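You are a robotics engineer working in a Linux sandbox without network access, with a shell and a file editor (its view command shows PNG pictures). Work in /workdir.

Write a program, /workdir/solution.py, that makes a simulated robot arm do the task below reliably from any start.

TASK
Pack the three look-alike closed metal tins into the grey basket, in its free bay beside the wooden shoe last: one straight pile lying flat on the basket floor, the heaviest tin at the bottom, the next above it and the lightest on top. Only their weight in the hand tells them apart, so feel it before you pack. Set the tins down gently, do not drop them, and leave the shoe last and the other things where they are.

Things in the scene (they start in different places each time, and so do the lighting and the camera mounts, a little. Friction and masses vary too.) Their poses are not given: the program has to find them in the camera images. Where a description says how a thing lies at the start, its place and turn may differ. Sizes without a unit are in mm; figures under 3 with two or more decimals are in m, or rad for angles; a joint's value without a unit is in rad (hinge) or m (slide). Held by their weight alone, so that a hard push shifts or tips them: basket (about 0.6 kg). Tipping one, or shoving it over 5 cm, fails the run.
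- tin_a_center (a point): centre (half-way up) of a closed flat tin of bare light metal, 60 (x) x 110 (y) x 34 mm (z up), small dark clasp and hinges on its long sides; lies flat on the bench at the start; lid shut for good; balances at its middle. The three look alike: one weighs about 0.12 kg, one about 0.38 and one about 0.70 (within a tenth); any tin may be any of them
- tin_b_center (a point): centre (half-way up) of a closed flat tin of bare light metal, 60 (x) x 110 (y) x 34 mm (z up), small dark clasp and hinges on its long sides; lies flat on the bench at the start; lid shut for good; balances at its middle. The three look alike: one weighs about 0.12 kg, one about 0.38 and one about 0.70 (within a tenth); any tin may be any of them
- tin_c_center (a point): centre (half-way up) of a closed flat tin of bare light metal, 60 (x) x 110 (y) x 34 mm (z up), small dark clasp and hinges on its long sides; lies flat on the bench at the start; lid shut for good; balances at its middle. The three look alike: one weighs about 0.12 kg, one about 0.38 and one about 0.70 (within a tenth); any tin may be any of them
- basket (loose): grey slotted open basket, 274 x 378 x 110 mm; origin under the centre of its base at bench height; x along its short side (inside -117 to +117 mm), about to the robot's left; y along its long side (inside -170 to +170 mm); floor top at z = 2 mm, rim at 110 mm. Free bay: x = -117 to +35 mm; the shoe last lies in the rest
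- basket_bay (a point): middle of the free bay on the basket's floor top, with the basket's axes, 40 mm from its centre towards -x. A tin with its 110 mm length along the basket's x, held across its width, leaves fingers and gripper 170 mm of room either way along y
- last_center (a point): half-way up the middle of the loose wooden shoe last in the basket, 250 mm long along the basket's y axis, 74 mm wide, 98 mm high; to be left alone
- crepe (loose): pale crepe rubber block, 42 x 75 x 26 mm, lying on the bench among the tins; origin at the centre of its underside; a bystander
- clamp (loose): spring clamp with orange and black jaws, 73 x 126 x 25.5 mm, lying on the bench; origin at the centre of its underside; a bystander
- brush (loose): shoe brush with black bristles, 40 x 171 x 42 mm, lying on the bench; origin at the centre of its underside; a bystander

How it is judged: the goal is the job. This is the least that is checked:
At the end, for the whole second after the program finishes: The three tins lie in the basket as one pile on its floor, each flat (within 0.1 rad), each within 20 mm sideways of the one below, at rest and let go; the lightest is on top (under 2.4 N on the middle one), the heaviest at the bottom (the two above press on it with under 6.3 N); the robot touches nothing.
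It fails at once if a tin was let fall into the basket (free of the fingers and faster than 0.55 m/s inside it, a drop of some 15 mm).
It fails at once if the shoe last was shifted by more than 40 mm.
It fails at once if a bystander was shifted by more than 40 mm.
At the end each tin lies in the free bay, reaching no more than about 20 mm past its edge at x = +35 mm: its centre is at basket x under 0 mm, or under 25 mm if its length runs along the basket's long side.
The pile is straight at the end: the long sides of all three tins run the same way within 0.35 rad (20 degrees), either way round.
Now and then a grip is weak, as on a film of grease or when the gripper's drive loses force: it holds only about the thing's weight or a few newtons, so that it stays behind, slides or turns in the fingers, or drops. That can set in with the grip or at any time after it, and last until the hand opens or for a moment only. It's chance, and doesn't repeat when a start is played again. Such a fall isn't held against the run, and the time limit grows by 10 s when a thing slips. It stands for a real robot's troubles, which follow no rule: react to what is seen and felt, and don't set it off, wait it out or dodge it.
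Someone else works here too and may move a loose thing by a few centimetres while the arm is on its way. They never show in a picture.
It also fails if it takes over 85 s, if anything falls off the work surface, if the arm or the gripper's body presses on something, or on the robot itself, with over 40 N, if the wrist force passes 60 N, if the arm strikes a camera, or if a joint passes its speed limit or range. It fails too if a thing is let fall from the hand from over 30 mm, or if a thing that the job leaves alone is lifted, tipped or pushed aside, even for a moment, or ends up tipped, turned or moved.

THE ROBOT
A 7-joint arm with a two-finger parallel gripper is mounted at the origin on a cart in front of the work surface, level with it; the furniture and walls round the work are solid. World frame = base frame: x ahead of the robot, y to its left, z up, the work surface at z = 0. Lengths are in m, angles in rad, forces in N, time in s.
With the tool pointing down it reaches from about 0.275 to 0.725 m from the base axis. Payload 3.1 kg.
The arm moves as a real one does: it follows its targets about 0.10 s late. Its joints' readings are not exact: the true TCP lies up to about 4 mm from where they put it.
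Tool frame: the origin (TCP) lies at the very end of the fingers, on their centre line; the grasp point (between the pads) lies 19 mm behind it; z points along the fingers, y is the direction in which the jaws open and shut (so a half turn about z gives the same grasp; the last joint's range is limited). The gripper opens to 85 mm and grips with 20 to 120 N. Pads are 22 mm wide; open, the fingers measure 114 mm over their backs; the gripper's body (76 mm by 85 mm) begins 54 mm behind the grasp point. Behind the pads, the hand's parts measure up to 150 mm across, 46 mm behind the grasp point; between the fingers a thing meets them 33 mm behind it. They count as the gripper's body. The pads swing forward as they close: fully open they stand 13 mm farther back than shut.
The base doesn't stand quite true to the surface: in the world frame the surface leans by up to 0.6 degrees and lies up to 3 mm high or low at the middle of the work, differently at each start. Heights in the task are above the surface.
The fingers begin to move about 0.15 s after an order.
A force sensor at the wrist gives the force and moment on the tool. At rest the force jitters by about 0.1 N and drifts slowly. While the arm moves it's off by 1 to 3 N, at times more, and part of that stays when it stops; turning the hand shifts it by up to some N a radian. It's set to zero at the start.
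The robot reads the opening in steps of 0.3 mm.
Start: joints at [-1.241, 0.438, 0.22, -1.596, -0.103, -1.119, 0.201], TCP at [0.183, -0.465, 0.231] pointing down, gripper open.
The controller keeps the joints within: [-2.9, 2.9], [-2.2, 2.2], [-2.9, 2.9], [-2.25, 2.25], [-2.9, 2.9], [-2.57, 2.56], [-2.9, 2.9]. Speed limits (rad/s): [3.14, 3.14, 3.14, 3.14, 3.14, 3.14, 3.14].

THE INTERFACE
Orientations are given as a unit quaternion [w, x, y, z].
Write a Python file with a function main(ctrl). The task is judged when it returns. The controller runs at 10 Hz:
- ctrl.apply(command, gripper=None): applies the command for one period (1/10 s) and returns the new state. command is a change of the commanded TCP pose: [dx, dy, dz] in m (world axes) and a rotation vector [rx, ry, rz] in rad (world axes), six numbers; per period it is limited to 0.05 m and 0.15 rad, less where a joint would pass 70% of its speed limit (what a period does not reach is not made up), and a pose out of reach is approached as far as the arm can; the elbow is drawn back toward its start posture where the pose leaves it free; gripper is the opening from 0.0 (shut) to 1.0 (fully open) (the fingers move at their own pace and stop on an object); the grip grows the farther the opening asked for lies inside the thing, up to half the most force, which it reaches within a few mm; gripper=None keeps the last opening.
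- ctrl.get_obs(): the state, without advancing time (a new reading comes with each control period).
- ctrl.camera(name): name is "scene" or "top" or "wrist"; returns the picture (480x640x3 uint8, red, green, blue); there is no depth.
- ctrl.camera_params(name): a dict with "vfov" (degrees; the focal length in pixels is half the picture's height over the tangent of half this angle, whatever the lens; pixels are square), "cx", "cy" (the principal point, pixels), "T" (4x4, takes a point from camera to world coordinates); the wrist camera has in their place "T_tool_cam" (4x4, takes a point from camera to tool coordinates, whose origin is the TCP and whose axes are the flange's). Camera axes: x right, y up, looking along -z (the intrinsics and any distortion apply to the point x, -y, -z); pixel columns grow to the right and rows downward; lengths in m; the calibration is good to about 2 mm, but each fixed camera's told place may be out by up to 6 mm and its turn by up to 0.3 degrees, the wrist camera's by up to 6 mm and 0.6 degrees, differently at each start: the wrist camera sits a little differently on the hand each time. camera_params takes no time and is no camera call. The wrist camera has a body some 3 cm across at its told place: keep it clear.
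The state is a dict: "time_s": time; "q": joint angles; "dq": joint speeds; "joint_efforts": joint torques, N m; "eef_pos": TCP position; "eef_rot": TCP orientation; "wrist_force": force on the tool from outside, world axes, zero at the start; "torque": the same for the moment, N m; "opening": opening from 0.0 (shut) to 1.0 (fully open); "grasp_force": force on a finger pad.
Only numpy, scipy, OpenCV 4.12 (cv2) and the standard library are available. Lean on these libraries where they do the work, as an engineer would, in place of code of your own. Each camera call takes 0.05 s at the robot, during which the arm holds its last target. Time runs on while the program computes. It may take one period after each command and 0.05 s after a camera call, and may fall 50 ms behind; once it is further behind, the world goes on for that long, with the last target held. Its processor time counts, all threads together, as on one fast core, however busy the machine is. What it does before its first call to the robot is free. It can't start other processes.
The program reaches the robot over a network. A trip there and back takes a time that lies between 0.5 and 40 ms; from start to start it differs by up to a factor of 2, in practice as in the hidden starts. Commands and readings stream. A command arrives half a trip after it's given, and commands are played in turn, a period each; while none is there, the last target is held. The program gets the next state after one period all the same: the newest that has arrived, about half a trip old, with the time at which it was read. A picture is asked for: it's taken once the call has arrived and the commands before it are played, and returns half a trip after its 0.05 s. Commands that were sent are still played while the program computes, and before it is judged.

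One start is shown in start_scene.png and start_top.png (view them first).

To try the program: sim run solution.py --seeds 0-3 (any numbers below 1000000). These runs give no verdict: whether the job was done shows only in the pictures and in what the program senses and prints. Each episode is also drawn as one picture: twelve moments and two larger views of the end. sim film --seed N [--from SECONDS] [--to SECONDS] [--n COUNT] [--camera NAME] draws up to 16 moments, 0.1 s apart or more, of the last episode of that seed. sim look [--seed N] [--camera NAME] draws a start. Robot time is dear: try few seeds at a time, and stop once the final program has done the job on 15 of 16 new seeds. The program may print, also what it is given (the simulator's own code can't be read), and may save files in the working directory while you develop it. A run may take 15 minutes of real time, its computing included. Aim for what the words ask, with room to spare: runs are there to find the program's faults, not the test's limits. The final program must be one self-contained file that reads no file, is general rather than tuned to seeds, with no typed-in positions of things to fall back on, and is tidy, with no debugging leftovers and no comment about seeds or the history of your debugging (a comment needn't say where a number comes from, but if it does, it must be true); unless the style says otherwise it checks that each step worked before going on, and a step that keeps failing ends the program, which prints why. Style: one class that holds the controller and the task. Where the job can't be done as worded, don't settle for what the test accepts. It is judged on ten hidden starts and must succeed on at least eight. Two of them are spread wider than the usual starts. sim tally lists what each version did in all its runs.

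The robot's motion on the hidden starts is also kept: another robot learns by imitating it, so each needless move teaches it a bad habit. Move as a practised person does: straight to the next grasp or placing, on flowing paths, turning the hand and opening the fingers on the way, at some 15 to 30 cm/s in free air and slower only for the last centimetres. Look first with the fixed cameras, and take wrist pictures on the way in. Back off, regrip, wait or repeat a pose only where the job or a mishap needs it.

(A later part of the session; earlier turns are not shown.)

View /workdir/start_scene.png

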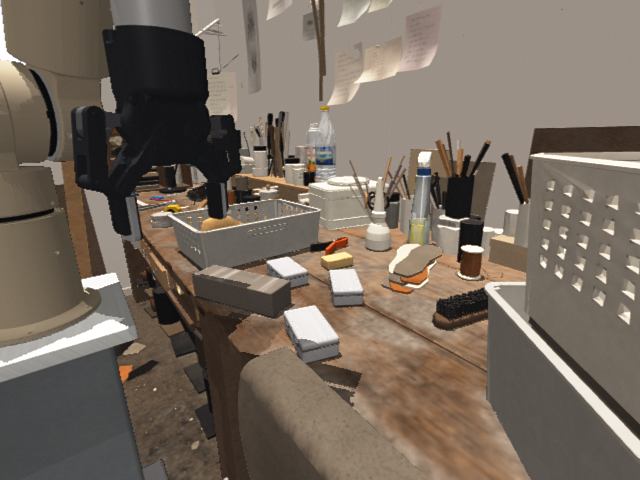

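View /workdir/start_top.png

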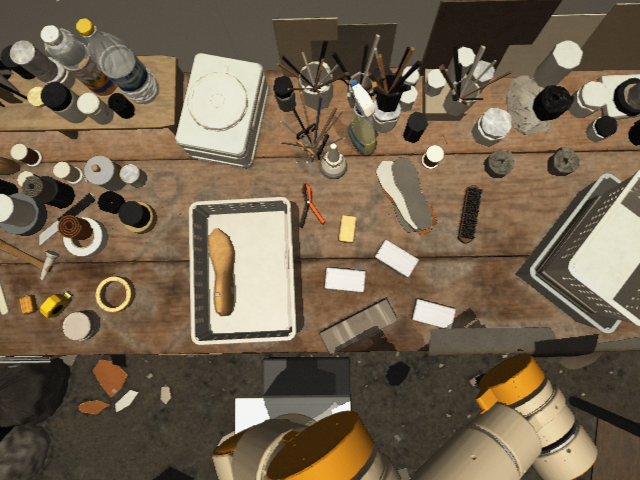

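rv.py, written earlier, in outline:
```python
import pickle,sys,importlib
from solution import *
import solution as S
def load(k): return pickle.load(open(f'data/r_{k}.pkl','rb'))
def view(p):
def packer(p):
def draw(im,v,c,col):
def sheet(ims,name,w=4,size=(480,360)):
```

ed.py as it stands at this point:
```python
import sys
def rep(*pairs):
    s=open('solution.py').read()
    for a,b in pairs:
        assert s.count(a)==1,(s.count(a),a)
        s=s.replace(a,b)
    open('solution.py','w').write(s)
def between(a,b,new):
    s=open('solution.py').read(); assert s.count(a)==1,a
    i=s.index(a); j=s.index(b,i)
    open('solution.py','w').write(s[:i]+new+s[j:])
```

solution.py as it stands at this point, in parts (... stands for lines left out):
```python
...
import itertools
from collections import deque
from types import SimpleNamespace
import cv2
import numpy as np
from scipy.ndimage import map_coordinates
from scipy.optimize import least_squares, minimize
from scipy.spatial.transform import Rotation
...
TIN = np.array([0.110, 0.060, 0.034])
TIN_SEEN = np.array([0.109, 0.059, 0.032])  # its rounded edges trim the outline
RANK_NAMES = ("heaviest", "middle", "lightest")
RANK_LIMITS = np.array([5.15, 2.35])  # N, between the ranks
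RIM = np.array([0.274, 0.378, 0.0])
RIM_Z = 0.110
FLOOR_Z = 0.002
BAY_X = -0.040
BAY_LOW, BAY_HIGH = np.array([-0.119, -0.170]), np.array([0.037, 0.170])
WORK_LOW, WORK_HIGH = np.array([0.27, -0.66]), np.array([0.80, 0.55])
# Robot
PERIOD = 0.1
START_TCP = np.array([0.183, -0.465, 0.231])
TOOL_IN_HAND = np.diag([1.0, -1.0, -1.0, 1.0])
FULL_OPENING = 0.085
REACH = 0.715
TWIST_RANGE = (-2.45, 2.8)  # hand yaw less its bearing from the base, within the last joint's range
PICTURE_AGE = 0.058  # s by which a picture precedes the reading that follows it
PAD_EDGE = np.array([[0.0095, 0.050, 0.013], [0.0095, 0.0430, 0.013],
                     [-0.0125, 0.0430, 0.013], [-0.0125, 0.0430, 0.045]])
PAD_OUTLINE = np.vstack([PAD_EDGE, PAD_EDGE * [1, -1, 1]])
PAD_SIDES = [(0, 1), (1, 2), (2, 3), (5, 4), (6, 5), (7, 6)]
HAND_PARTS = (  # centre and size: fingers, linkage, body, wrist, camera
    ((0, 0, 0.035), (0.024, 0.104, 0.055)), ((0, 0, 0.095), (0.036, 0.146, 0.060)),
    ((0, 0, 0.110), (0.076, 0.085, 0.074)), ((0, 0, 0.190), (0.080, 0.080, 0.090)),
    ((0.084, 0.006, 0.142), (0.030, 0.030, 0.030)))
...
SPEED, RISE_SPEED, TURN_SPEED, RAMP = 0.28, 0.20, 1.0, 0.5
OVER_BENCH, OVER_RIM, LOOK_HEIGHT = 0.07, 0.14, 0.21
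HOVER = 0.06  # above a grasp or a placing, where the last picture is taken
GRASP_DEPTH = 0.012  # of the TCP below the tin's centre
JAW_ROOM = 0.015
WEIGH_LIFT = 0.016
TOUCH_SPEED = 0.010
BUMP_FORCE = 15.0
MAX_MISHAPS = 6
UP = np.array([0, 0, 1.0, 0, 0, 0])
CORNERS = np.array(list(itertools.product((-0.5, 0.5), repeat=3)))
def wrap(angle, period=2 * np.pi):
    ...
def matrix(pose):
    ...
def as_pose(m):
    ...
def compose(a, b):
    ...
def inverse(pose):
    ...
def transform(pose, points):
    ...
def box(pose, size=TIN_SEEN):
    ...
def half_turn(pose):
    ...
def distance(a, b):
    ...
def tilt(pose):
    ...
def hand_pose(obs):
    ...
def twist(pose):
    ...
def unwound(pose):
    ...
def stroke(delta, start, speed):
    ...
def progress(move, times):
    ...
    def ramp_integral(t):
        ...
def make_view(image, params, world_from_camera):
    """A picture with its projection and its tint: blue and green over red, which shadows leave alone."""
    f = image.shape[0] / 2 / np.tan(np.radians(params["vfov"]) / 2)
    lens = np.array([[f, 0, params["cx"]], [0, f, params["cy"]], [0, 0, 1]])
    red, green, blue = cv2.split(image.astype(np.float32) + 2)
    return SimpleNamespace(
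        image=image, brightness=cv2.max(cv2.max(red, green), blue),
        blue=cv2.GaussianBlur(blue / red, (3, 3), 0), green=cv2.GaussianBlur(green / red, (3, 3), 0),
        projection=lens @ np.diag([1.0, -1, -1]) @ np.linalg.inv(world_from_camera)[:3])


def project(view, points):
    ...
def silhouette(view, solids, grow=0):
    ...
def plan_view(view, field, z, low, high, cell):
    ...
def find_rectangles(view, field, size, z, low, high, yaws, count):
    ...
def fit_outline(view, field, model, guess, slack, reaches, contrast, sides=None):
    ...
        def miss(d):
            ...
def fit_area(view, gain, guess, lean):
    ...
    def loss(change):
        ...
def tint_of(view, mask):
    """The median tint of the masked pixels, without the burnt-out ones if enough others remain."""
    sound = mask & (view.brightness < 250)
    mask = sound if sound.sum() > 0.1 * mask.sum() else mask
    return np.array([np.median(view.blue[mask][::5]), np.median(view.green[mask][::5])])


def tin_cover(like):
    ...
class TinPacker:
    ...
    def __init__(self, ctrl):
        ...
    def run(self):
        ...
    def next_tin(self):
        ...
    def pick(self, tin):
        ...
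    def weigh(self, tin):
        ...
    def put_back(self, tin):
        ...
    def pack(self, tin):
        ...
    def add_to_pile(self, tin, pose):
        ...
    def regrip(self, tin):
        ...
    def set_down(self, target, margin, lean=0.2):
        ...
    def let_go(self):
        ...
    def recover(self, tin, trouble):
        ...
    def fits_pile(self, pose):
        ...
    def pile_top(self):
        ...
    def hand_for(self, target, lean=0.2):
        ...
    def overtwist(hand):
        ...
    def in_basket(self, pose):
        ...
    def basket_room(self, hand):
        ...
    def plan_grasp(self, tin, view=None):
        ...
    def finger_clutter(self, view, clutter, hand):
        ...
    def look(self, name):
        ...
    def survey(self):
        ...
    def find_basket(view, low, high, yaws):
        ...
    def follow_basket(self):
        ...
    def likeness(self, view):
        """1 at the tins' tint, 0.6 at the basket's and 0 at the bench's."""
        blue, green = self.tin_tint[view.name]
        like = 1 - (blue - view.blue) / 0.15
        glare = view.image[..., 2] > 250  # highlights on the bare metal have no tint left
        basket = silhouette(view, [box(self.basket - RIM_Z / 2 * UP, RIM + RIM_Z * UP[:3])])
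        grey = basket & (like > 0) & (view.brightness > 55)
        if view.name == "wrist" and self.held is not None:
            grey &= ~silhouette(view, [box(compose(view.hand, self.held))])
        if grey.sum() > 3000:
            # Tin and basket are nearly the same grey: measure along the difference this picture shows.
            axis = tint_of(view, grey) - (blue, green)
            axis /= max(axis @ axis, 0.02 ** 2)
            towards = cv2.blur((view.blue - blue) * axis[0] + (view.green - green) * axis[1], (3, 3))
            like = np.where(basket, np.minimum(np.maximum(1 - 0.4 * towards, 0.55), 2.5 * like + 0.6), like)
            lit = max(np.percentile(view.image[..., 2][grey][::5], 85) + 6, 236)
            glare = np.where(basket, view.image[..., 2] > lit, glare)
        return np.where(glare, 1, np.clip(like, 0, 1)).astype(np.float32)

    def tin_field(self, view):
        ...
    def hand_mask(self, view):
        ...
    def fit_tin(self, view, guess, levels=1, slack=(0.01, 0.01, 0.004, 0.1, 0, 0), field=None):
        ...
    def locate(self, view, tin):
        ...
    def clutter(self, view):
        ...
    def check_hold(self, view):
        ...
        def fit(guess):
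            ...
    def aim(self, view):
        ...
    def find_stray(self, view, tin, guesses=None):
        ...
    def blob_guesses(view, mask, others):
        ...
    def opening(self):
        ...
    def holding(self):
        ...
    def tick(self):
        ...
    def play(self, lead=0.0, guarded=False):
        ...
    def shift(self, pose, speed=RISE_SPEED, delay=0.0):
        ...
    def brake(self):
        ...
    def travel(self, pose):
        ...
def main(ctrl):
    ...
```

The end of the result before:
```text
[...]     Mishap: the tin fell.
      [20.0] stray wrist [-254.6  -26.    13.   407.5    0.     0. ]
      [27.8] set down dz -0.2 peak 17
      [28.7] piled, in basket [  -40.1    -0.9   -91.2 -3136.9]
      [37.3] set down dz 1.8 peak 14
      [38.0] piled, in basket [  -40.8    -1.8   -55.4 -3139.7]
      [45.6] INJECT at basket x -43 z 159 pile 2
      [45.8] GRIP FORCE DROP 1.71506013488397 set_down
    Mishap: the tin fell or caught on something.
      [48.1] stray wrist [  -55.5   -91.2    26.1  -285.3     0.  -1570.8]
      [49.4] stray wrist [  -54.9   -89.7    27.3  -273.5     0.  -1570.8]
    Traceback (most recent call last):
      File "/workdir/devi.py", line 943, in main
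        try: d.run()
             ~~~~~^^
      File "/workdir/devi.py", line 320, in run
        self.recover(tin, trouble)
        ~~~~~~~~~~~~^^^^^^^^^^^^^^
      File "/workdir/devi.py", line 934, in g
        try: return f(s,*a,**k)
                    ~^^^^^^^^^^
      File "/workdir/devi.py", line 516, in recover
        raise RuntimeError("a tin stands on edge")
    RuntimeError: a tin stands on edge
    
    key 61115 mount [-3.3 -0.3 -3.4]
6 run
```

```bash
cd /workdir; cat > t10.py <<'E'
from rv import *
ims=[]
for key in sys.argv[1:]:
    log,pics=load(key)
    for p in pics:
        if 'found' in p:
            v=view(p); im=p['im'].copy()
            for t in p['pile']: draw(im,v,box(t),(255,255,0))
            if p['found'] is not None: draw(im,v,box(p['found']),(0,0,255))
            ims.append(cv2.putText(im,'%s %.1f'%(key,p['t']),(5,25),0,.9,(255,0,255),2))
sheet(ims[:20],'a')
E
python3 t10.py 63355 17769 63657 19635 61115; python3 rv.py 6367 15 19; cp pics/a.png pics/b.png; python3 t10.py 63355 17769 63657 19635 61115; python3 -c "
from rv import *
trace(load(19635)[0],15.5,18)"
```

View /workdir/pics/a.png

View /workdir/pics/b.png

```text
15.53 pick     [527.5  35.5  61.8] e [1.8 0.5 6.1] F [ 0.2  0.7 -0.2] T [ 0.4 -3.5 -0.7] op 74.9/75 gf 0
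15.62 pick     [527.6  35.2  59.5] e [-0.5  0.1  3.5] F [-0.   0.1  0.2] T [0.4 3.3 0.4] op 74.9/75 gf 0
15.72 pick     [527.6  35.2  53.5] e [ 0.3 -0.3  7.1] F [ 0.2 -0.1  1. ] T [1.6 2.  0.7] op 74.9/75 gf 0
15.82 pick     [527.6  35.2  44. ] e [ 0.7 -0.5 11.3] F [-0.5 -0.1  1. ] T [-0.1  0.6 -0.3] op 74.9/75 gf 0
15.93 pick     [527.6  35.2  32.4] e [ 0.2 -0.3 13.4] F [-0.1 -0.5  0.4] T [0.8 2.2 0.4] op 74.9/75 gf 0
16.02 pick     [527.6  35.2  20.8] e [-0.4 -0.3 13.1] F [0.7 0.2 0.5] T [-0.8  2.  -0.1] op 74.9/75 gf 0
16.12 pick     [527.6  35.2  11.3] e [-0.9 -0.3 10.5] F [ 0.5 -0.1 -0.4] T [ 2.5  0.9 -0.4] op 74.9/75 gf 0
16.23 pick     [527.6  35.2   5.3] e [-1.2 -0.3  6.7] F [ 0.3 -0.4 -0.6] T [ 0.9 -1.4 -0.8] op 74.9/75 gf 0
16.32 pick     [527.6  35.2   2.8] e [-1.1 -0.4  2.9] F [ 0.2 -0.2  0. ] T [-0.1 -0.8  0.7] op 74.9/75 gf 0
16.43 pick     [527.6  35.2   2.4] e [-1.  -0.4  0.6] F [-0.3  0.1  0.1] T [ 1.2 -0.3  1. ] op 74.9/64 gf 0
16.52 pick     [527.6  35.2   2.4] e [-0.7 -0.5  0.4] F [-0.1 -0.2  0.2] T [-0.   1.4 -2.8] op 72.6/61 gf 0
16.62 pick     [527.6  35.2   2.4] e [-0.7 -0.6  0.4] F [-0.3 -0.1 -0.2] T [ 0.7  1.7 -1. ] op 61.9/58 gf 0
16.73 pick     [527.6  35.2   2.4] e [-0.2 -0.7  0.7] F [-4.2  4.6 35.7] T [86.6 22.9 -9.3] op 59.4/55 gf 33
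16.82 pick     [527.6  35.2   2.4] e [ 0.  -0.7  1. ] F [-0.6  0.4  1.6] T [ 7.5 -7.3  2.1] op 58.6/46 gf 64
16.93 pick     [527.6  35.2   2.4] e [ 0.  -0.8  0.9] F [0.6 0.5 6.5] T [  8.6 -39.7  -8.9] op 58.6/46 gf 66
17.10 pack     [527.6  35.2   3. ] e [-0.5 -1.  -0. ] F [ 0.1 -0.2 -0.1] T [  0.8 -10.5  -2.6] op 59.9/46 gf 3
17.20 pack     [527.6  35.2   7.3] e [-0.5 -1.  -4.3] F [ 0.8 -0.7 -0.2] T [ -6.8 -25.8  -2.5] op 59.9/46 gf 2
17.30 pack     [527.6  35.2  17.3] e [ -2.1  -0.7 -13.8] F [ 2.   0.1 -1.4] T [  0.9 -44.4  -3.5] op 59.9/46 gf 2
17.40 pack     [527.6  35.2  33. ] e [ -4.6  -2.  -20.5] F [-0.8 -0.5 -0.3] T [-2.   3.4 -1.8] op 59.9/46 gf 1
17.50 pack     [527.6  35.2  52.4] e [ -3.4   0.2 -23.1] F [ 0.1 -0.1  0.1] T [ 3.2 -2.4 -1.2] op 57.1/46 gf 0
17.60 pack     [527.6  35.2  72.4] e [ -1.9   1.2 -23.1] F [ 0.4  0.4 -0.1] T [1.1 1.5 0.8] op 46.1/46 gf 0
17.70 recover  [527.6  35.2  84.4] e [ -1.4   1.  -15. ] F [-0.3 -0.9  1. ] T [ 0.6  4.7 -1.2] op 46.1/46 gf 0
17.80 recover  [527.6  35.2  89.4] e [-0.3  1.1 -5.7] F [-0.  -0.2  1.9] T [ 0.6  3.2 -0.4] op 46.1/46 gf 0
17.90 recover  [527.6  35.2  89.4] e [-0.3  0.9  0. ] F [-0.5 -0.2  1.3] T [0.8 2.1 0. ] op 46.1/75 gf 0
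18.00 recover  [527.6  35.2  89.4] e [-1.   0.3  0. ] F [-0.4 -0.3 -0.2] T [ 0.2  3.3 -0.9] op 48.4/75 gf 0
```

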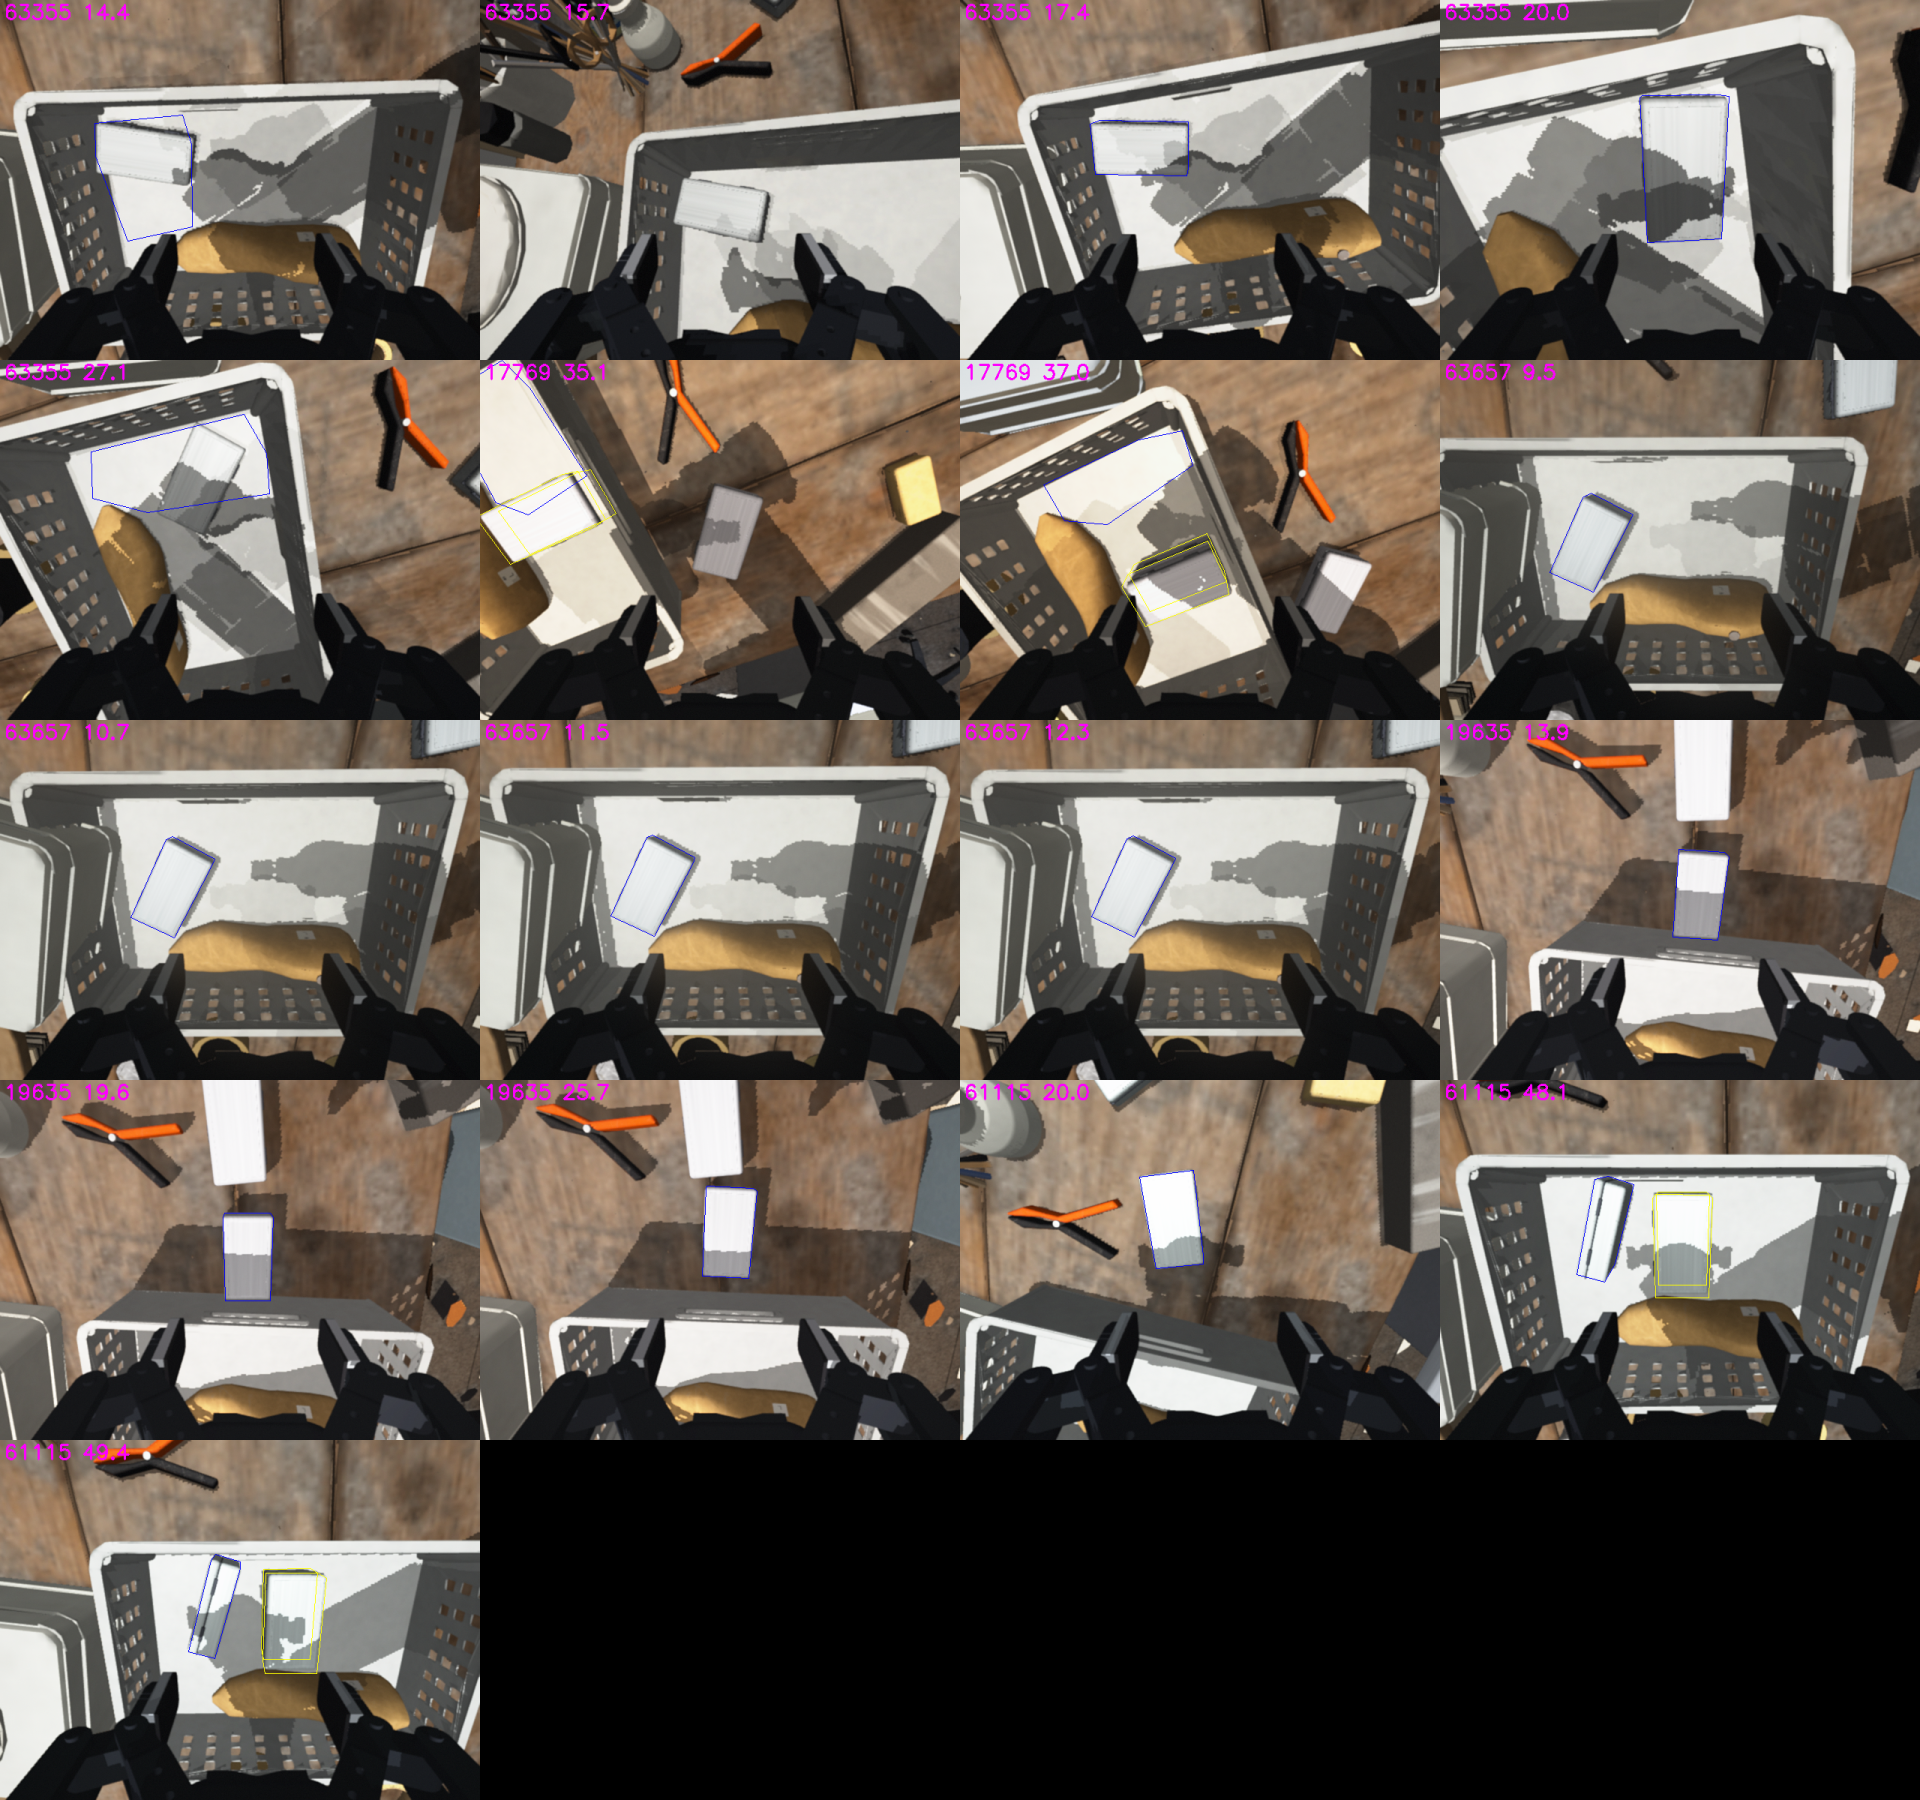

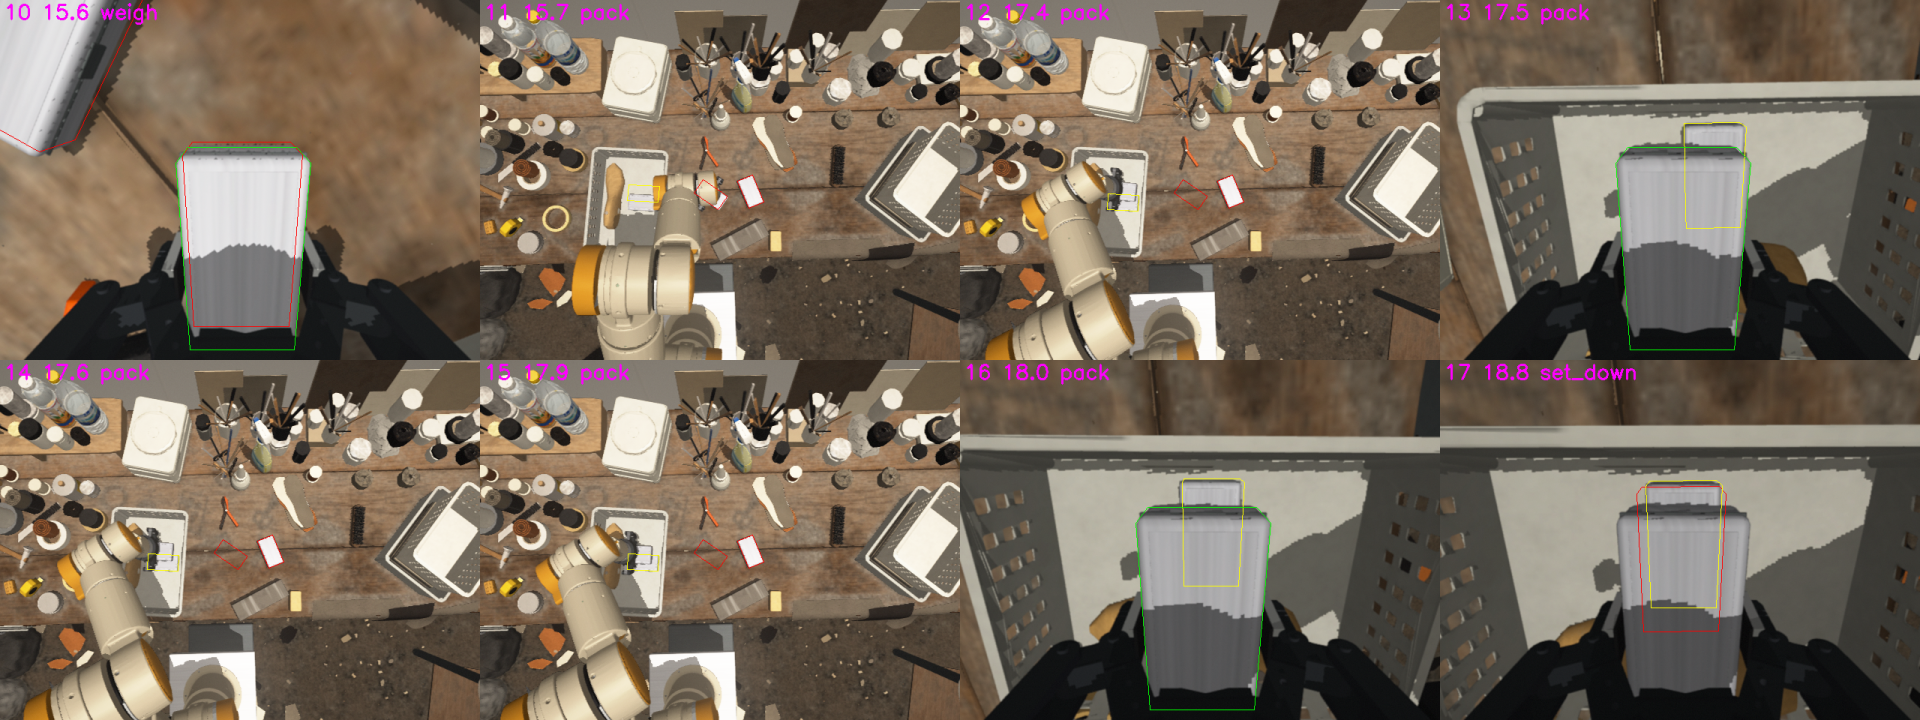

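```bash
cd /workdir; cat > t11.py <<'E'
from rv import *
import glob
np.set_printoptions(precision=0)
for f in sorted(glob.glob('data/r_*.pkl')):
    log,pics=pickle.load(open(f,'rb')); T=[];B=[]
    for p in pics:
        if p['n']!='wrist' or p['held'] is None: continue
        v=view(p); s=packer(p); im=cv2.blur(p['im'].astype(np.float32),(3,3))
        hm=s.hand_mask(v)
        T.append(im[silhouette(v,[transform(v.hand,box(s.held,.7*TIN))])&~hm])
        if p['tag']=='pack':
            m=silhouette(v,[box(compose(s.basket,[-.04,0,-.11,0,0,0]),np.array([.13,.3,0]))])&~hm&~silhouette(v,[transform(v.hand,box(s.held))]+[box(q) for q in s.pile],8)&(v.blue>.8)
            B.append(im[m])
    if not B: continue
    print(f)
    for nm,X in (('tin',np.vstack(T)),('bsk',np.vstack(B))):
        o=''
        for a,b in ((60,120),(120,180),(180,215),(215,230),(230,240),(240,248),(248,256)):
            x=X[(X[:,1]>=a)&(X[:,1]<b)]
            o+=' %4.0f,%4.0f |'%tuple(1e3*(np.median((x[:,[2,1]]+2)/(x[:,:1]+2),0)-1)) if len(x)>1500 else '           |'
        print('  ',nm,o)
E
python3 t11.py
```

```text
data/r_17769.pkl
   tin   -59, -48 |  -57, -45 |  -47, -37 |  -44, -34 |           |           |           |
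   bsk  -151, -61 | -149, -59 |           |           |  -73, -25 |           |           |
data/r_19635.pkl
   tin     0, -15 |    0, -14 |    0, -12 |   -0,  -9 |    0,  -6 |    0,  -5 |           |
   bsk            |  -46, -21 |  -41, -17 |  -33, -12 |  -23,  -9 |           |           |
data/r_34884.pkl
   tin   -46, -17 |  -47, -16 |  -45, -15 |  -40, -14 |  -21,  -7 |  -19,  -6 |           |
   bsk  -116, -42 |           | -109, -38 |           |           |           |           |
data/r_52846.pkl
   tin    27, -31 |   25, -29 |   13,  -6 |   12, -15 |    7, -10 |           |           |
   bsk   -15,  18 |  -14,  16 |  -12,  15 |           |           |           |           |
data/r_53353.pkl
   tin    -4,  -6 |   -6,  -6 |   -6,  -6 |   -4,  -5 |   -3,  -3 |           |           |
   bsk   -49,  -3 |           |  -40,  -4 |  -35,  -2 |           |           |           |
data/r_59515.pkl
   tin   -18, -39 |           |           |   -9, -19 |   -8, -17 |   -5, -12 |   -2,  -4 |
   bsk   -49,   5 |           |           |           |  -22,   1 |           |           |
data/r_61115.pkl
   tin    55,  63 |   53,  60 |   43,  50 |   40,  45 |   24,  28 |   16,  19 |   13,  15 |
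   bsk     2,  19 |           |    1,  14 |    1,  15 |           |           |           |
data/r_63657.pkl
   tin    38,  33 |   38,  33 |   31,  28 |           |           |           |    6,   5 |
   bsk   -42,  -3 |  -41,   0 |  -35,  -1 |           |           |           |           |
data/r_6367.pkl
   tin     9,  -4 |    3,  -5 |    3,  -6 |    2,  -3 |    1,  -3 |           |           |
   bsk  -106, -23 | -101, -22 |  -98, -21 |           |           |           |           |
data/r_85942.pkl
   tin    40, -35 |   37, -34 |   31, -32 |   16, -18 |   14, -16 |           |           |
   bsk   -37,  -1 |  -37,  -2 |  -33,  -3 |  -31,  -3 |  -18,  -1 |           |           |
data/r_95805.pkl
   tin    62,  28 |   56,  25 |           |           |           |           |           |
   bsk     1,  21 |           |   -4,  15 |   -5,  13 |           |           |           |
data/r_97973.pkl
   tin   -38, -69 |  -37, -65 |  -34, -55 |  -24, -45 |  -14, -24 |  -12, -20 |           |
   bsk   -99, -22 |  -96, -21 |  -85, -18 |  -79, -16 |  -46,  -9 |           |           |
```

```bash
cd /workdir; cat > e5.py <<'E'
from ed import *
rep(('''    red, green, blue = cv2.split(image.astype(np.float32) + 2)
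''','''    level = np.arange(256, dtype=np.float32)
    shoulder = KNEE + (256 - KNEE) * np.arctanh(np.maximum(level - KNEE, 0) / (256 - KNEE))
    red, green, blue = cv2.split(cv2.LUT(image, np.where(level > KNEE, shoulder, level) + 2))
'''),
("brightness=cv2.max(cv2.max(red, green), blue),","brightness=cv2.max(cv2.max(*cv2.split(image)[:2]), image[..., 2]),"),
("PICTURE_AGE =","KNEE = 175  # grey level above which the cameras compress brightness, and tint with it\nPICTURE_AGE ="),
('''            lit = max(np.percentile(view.image[..., 2][grey][::5], 85) + 6, 236)
''','''            lit = max(np.percentile(view.image[..., 2][grey][::5], 95) + 3, 248)
'''),
("(view.brightness < 250)","(view.brightness < 245)"))
E
python3 e5.py; sed -i "s/im=cv2.blur(p\['im'\].astype(np.float32),(3,3))/im=np.dstack([v.blue*0+998,p['im'][...,1],v.green*1000-2,v.blue*1000-2])/; s/x\[:,\[2,1\]\]/x[:,[3,2]]/" t11.py; python3 t11.py
cat > t12.py <<'E'
from rv import *
ims=[]
for key in sys.argv[1:]:
    log,pics=load(key); tint={}
    for p in pics:
        v=view(p); s=packer(p); s.tin_tint=tint
        if p['n']=='wrist' and p['held'] is not None and p['tag']=='weigh': s.check_hold(v)
        if 'found' in p and p['n']=='wrist' and p['tag']=='recover':
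            t=min(s.tins,key=lambda t:distance(t.pose,p['hand'])); r=s.find_stray(v,t)
            im=cv2.cvtColor((s.likeness(v)*255).astype(np.uint8),cv2.COLOR_GRAY2RGB)
            if r is not None: draw(im,v,box(r),(255,0,0)); print(key,p['t'],r*1e3)
            ims.append(im)
sheet(ims[:20],'a',5,(384,288))
E
python3 t12.py 63355 17769 63657 19635 61115 59515
```

View /workdir/pics/a.png

```text
data/r_17769.pkl
   tin   -59, -48 |  -57, -45 |  -53, -43 |  -62, -49 |           |           |           |
   bsk  -151, -62 | -149, -59 |           |           | -145, -62 |           |           |
data/r_19635.pkl
   tin     0, -15 |    0, -14 |   -0, -14 |   -1, -15 |   -0, -13 |    0, -15 |           |
   bsk            |  -46, -21 |  -47, -20 |  -49, -19 |  -40, -17 |           |           |
data/r_34884.pkl
   tin   -46, -17 |  -47, -16 |  -46, -15 |  -54, -20 |  -45, -16 |  -49, -16 |           |
   bsk  -116, -42 |           | -116, -42 |           |           |           |           |
data/r_52846.pkl
   tin    27, -31 |   26, -29 |   15,  -6 |   21, -26 |   18, -22 |   17,   2 |           |
   bsk   -15,  18 |  -15,  16 |  -12,  16 |           |           |           |           |
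data/r_53353.pkl
   tin    -4,  -6 |   -6,  -6 |   -7,  -7 |   -6,  -8 |   -6,  -7 |           |           |
   bsk   -49,  -4 |           |  -48,  -5 |  -49,  -4 |  -40,  -2 |           |           |
data/r_59515.pkl
   tin   -18, -39 |           |           |           |  -19, -39 |  -21, -43 |  -18, -47 |
   bsk   -49,   5 |           |           |           |  -41,   3 |           |           |
data/r_61115.pkl
   tin    55,  63 |   53,  60 |           |   55,  64 |   44,  52 |   54,  62 |   55,  65 |
   bsk     2,  19 |           |    0,  17 |    1,  19 |           |           |           |
data/r_63657.pkl
   tin    38,  33 |   38,  33 |   36,  31 |           |           |           |   40,  35 |
   bsk   -42,  -3 |  -41,  -0 |  -40,  -1 |           |           |           |           |
data/r_6367.pkl
   tin     9,  -3 |    4,  -5 |    3,  -6 |    3,  -5 |    3,  -5 |           |           |
   bsk  -106, -23 | -102, -22 |  -99, -21 |           |           |           |           |
data/r_85942.pkl
   tin    41, -35 |   37, -34 |   35, -35 |   32, -31 |   35, -33 |           |           |
   bsk   -37,  -1 |  -37,  -2 |  -39,  -4 |  -41,  -4 |  -34,  -2 |           |           |
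data/r_95805.pkl
   tin    62,  28 |   56,  25 |           |           |           |           |           |
   bsk     1,  21 |           |   -6,  18 |   -7,  18 |           |           |           |
data/r_97973.pkl
   tin   -38, -69 |  -38, -66 |  -45, -71 |  -39, -68 |  -43, -68 |  -45, -71 |           |
   bsk   -99, -22 |  -96, -21 |  -99, -23 | -104, -24 |  -88, -21 |           |           |
63355 14.3917 [ 709.2  150.6   20.9 6042.1    0.     0. ]
63355 17.375 [ 708.8  149.9   21.  2898.3    0.     0. ]
63355 27.0583 [ 703.   174.5   20.9 5520.5    0.     0. ]
17769 35.1083 [ 491.5   -4.5   13.1 2473.9    0.     0. ]
17769 37.025 [ 488.9   -4.2   13.  5607.1    0.     0. ]
63657 9.475 [ 732.3  181.2   17.  1159.4    0.     0. ]
63657 10.6583 [ 733.3  182.1   13.1 1151.2    0.     0. ]
63657 11.5083 [ 733.1  182.    13.  1150.2    0.     0. ]
63657 12.35 [ 733.2  182.1   13.1 1152.5    0.     0. ]
19635 13.8583 [ 527.6  -88.6   13.  1586.6    0.     0. ]
19635 19.65 [ 524.2   60.4   13.1 1509.5    0.     0. ]
19635 25.6917 [ 516.8   36.9   10.4 1453.1    0.     0. ]
61115 20.0 [ 604.8  -51.    13.  5039.6    0.     0. ]
61115 48.1167 [  686.7   141.8    29.1  1202.9     0.  -1570.8]
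61115 49.3833 [  684.3   143.     28.5  1211.5    -1.6 -1480.2]
59515 17.8833 [ 614.6  170.6   19.7 4653.6    0.     0. ]
```

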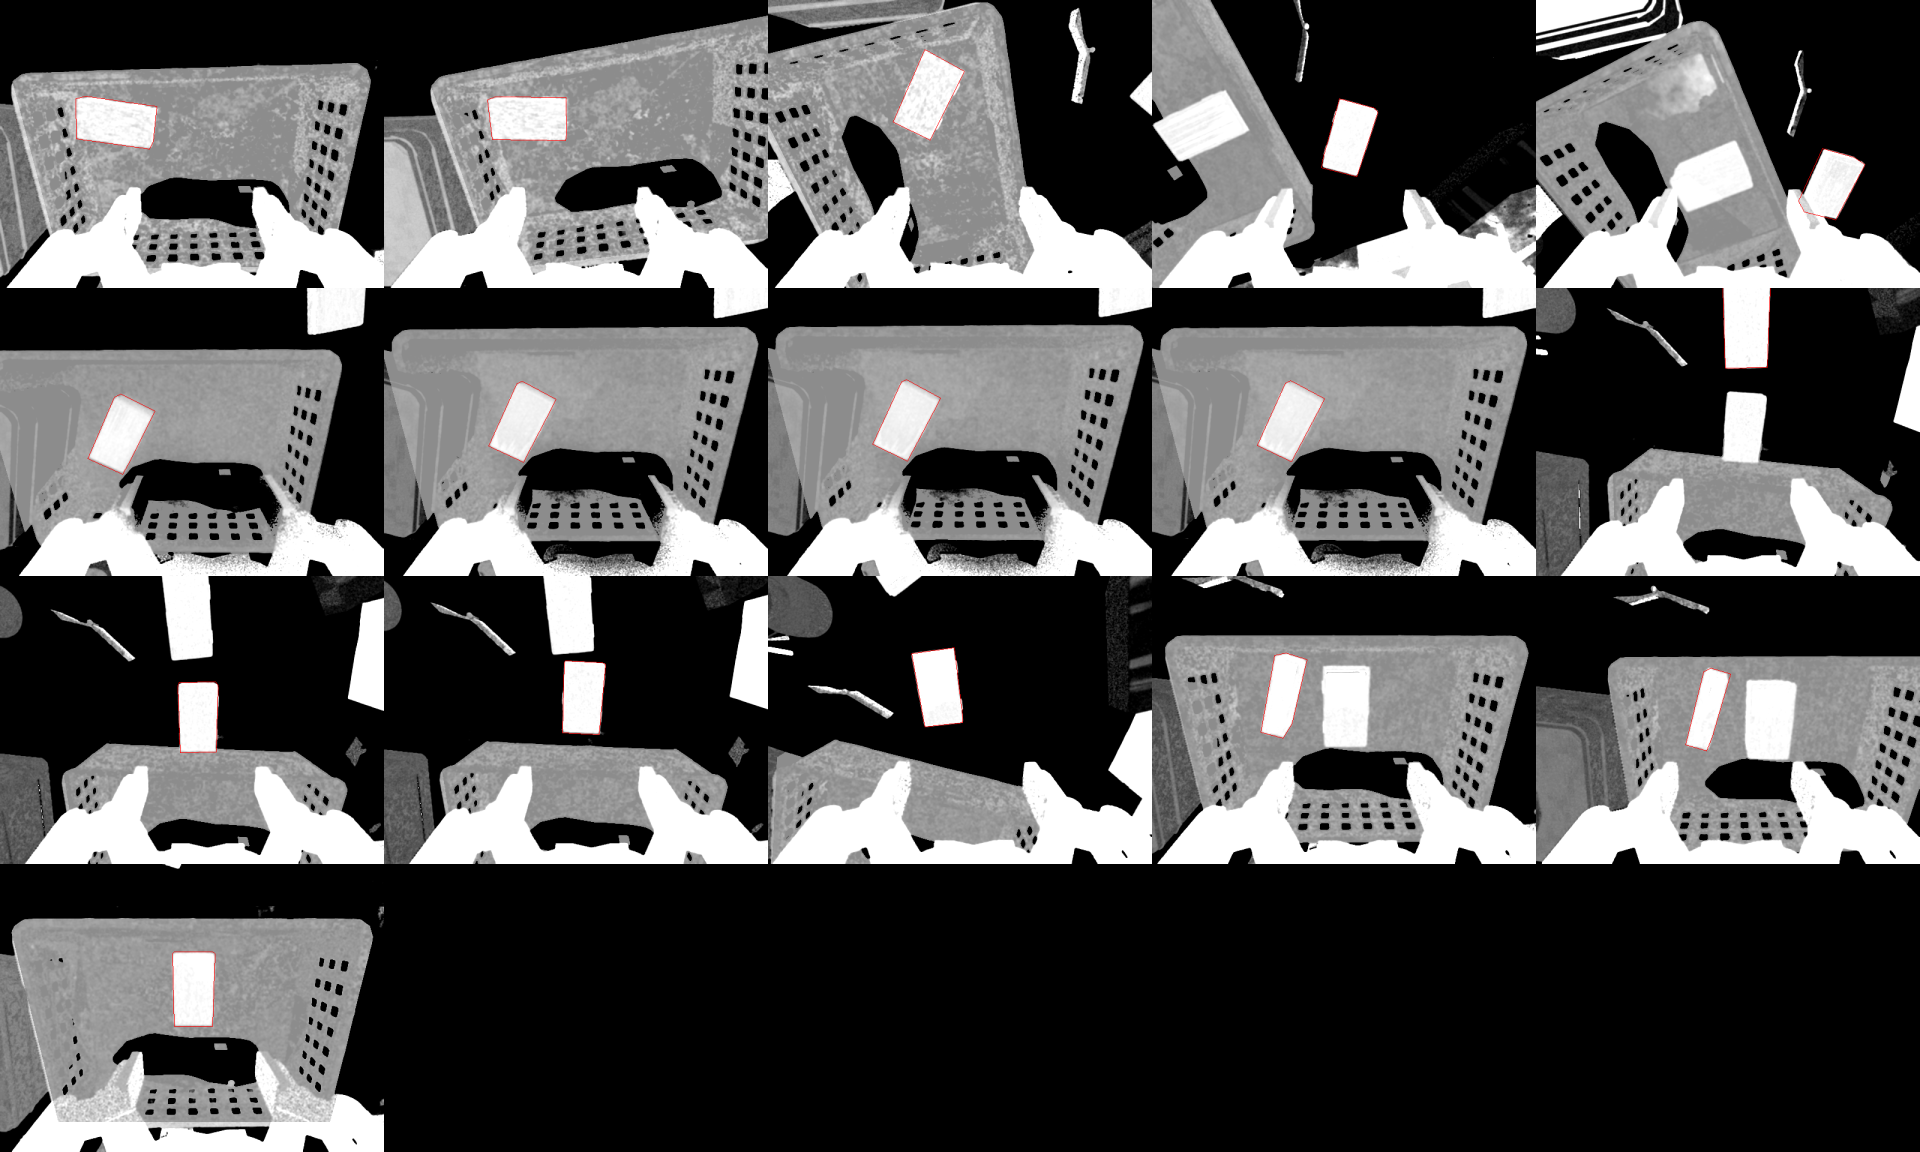

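```bash
cd /workdir; cat > t13.py <<'E'
from rv import *
import glob
np.set_printoptions(precision=4)
L=[o for f in glob.glob('data/r_*.pkl') for o in pickle.load(open(f,'rb'))[0][::3]]
H=np.array([hand_pose(o) for o in L]); Q=np.array([o['q'] for o in L]); Z=np.array([matrix(h)[:3,2] for h in H])
def res(p):
    w=H[:,:3]+Z*p[0]-[0,0,p[1]]
    return np.linalg.norm(w,axis=1)-np.sqrt(p[2]**2+p[3]**2+2*p[2]*p[3]*np.cos(Q[:,3]+p[4]))
r=least_squares(res,[.33,.3,.42,.35,0]); print(r.x,np.std(r.fun))
R=np.hypot(H[:,0],H[:,1])
for i in np.argsort(-Q[:,3])[:30:5]: print(R[i].round(3),H[i,2].round(3),Q[i],L[i]['eef_pos']-L[i]['cmd'][:3])
tw=np.array([twist(h) for h in H]); 
for i in list(np.argsort(tw)[[0,20,200,-200,-20,-1]]): print('twist',tw[i].round(2),Q[i])
print(Q.min(0),Q.max(0))
E
python3 t13.py
```

```text
[0.3727 0.374  0.3916 0.3916 0.0283] 0.007345739676129792
0.691 0.209 [ 0.0598  0.9115  0.7277 -0.8068 -0.5661 -1.6153  1.3217] [-0.0038  0.0019  0.014 ]
0.703 0.073 [-0.3598  1.0828  0.3066 -0.8377 -0.286  -1.2496  2.2474] [-0.0028 -0.0044  0.0062]
0.698 0.167 [ 0.0498  0.9601  0.7404 -0.8529 -0.6198 -1.5482  1.0519] [-0.0034  0.0017  0.027 ]
0.696 0.095 [-0.3833  1.0347  0.2884 -0.8723 -0.2573 -1.254   2.128 ] [-0.0092 -0.0149  0.0135]
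0.705 0.007 [-0.3846  1.1601  0.3732 -0.8814 -0.3743 -1.1549  2.2865] [-0.0004 -0.0004 -0.0009]
0.704 0.007 [-0.39    1.1561  0.3827 -0.8896 -0.381  -1.1544  2.2904] [-0.001   0.0002 -0.0085]
twist -2.4 [-0.0662  0.9449  0.2966 -1.179  -0.2721 -1.0557  2.6453]
twist -2.36 [-0.3811  0.9371  0.1174 -1.4595 -0.1387 -0.7541  2.5608]
twist -2.02 [ 0.2209  0.9958  0.3488 -1.2696 -0.3601 -0.9428  2.3343]
twist -0.48 [ 0.1099  1.0985  0.5485 -0.926  -0.5716 -1.2896  0.8413]
twist 1.12 [ 0.1882  0.7349  0.3796 -1.519  -0.3127 -0.9465 -0.785 ]
twist 1.13 [ 0.1945  0.8133  0.3639 -1.5561 -0.3579 -0.8424 -0.7624]
[-1.2408  0.4369  0.039  -1.8547 -0.8163 -1.6153 -0.8502] [ 0.5545  1.1623  0.7404 -0.8068 -0.0323 -0.4963  2.6682]
```

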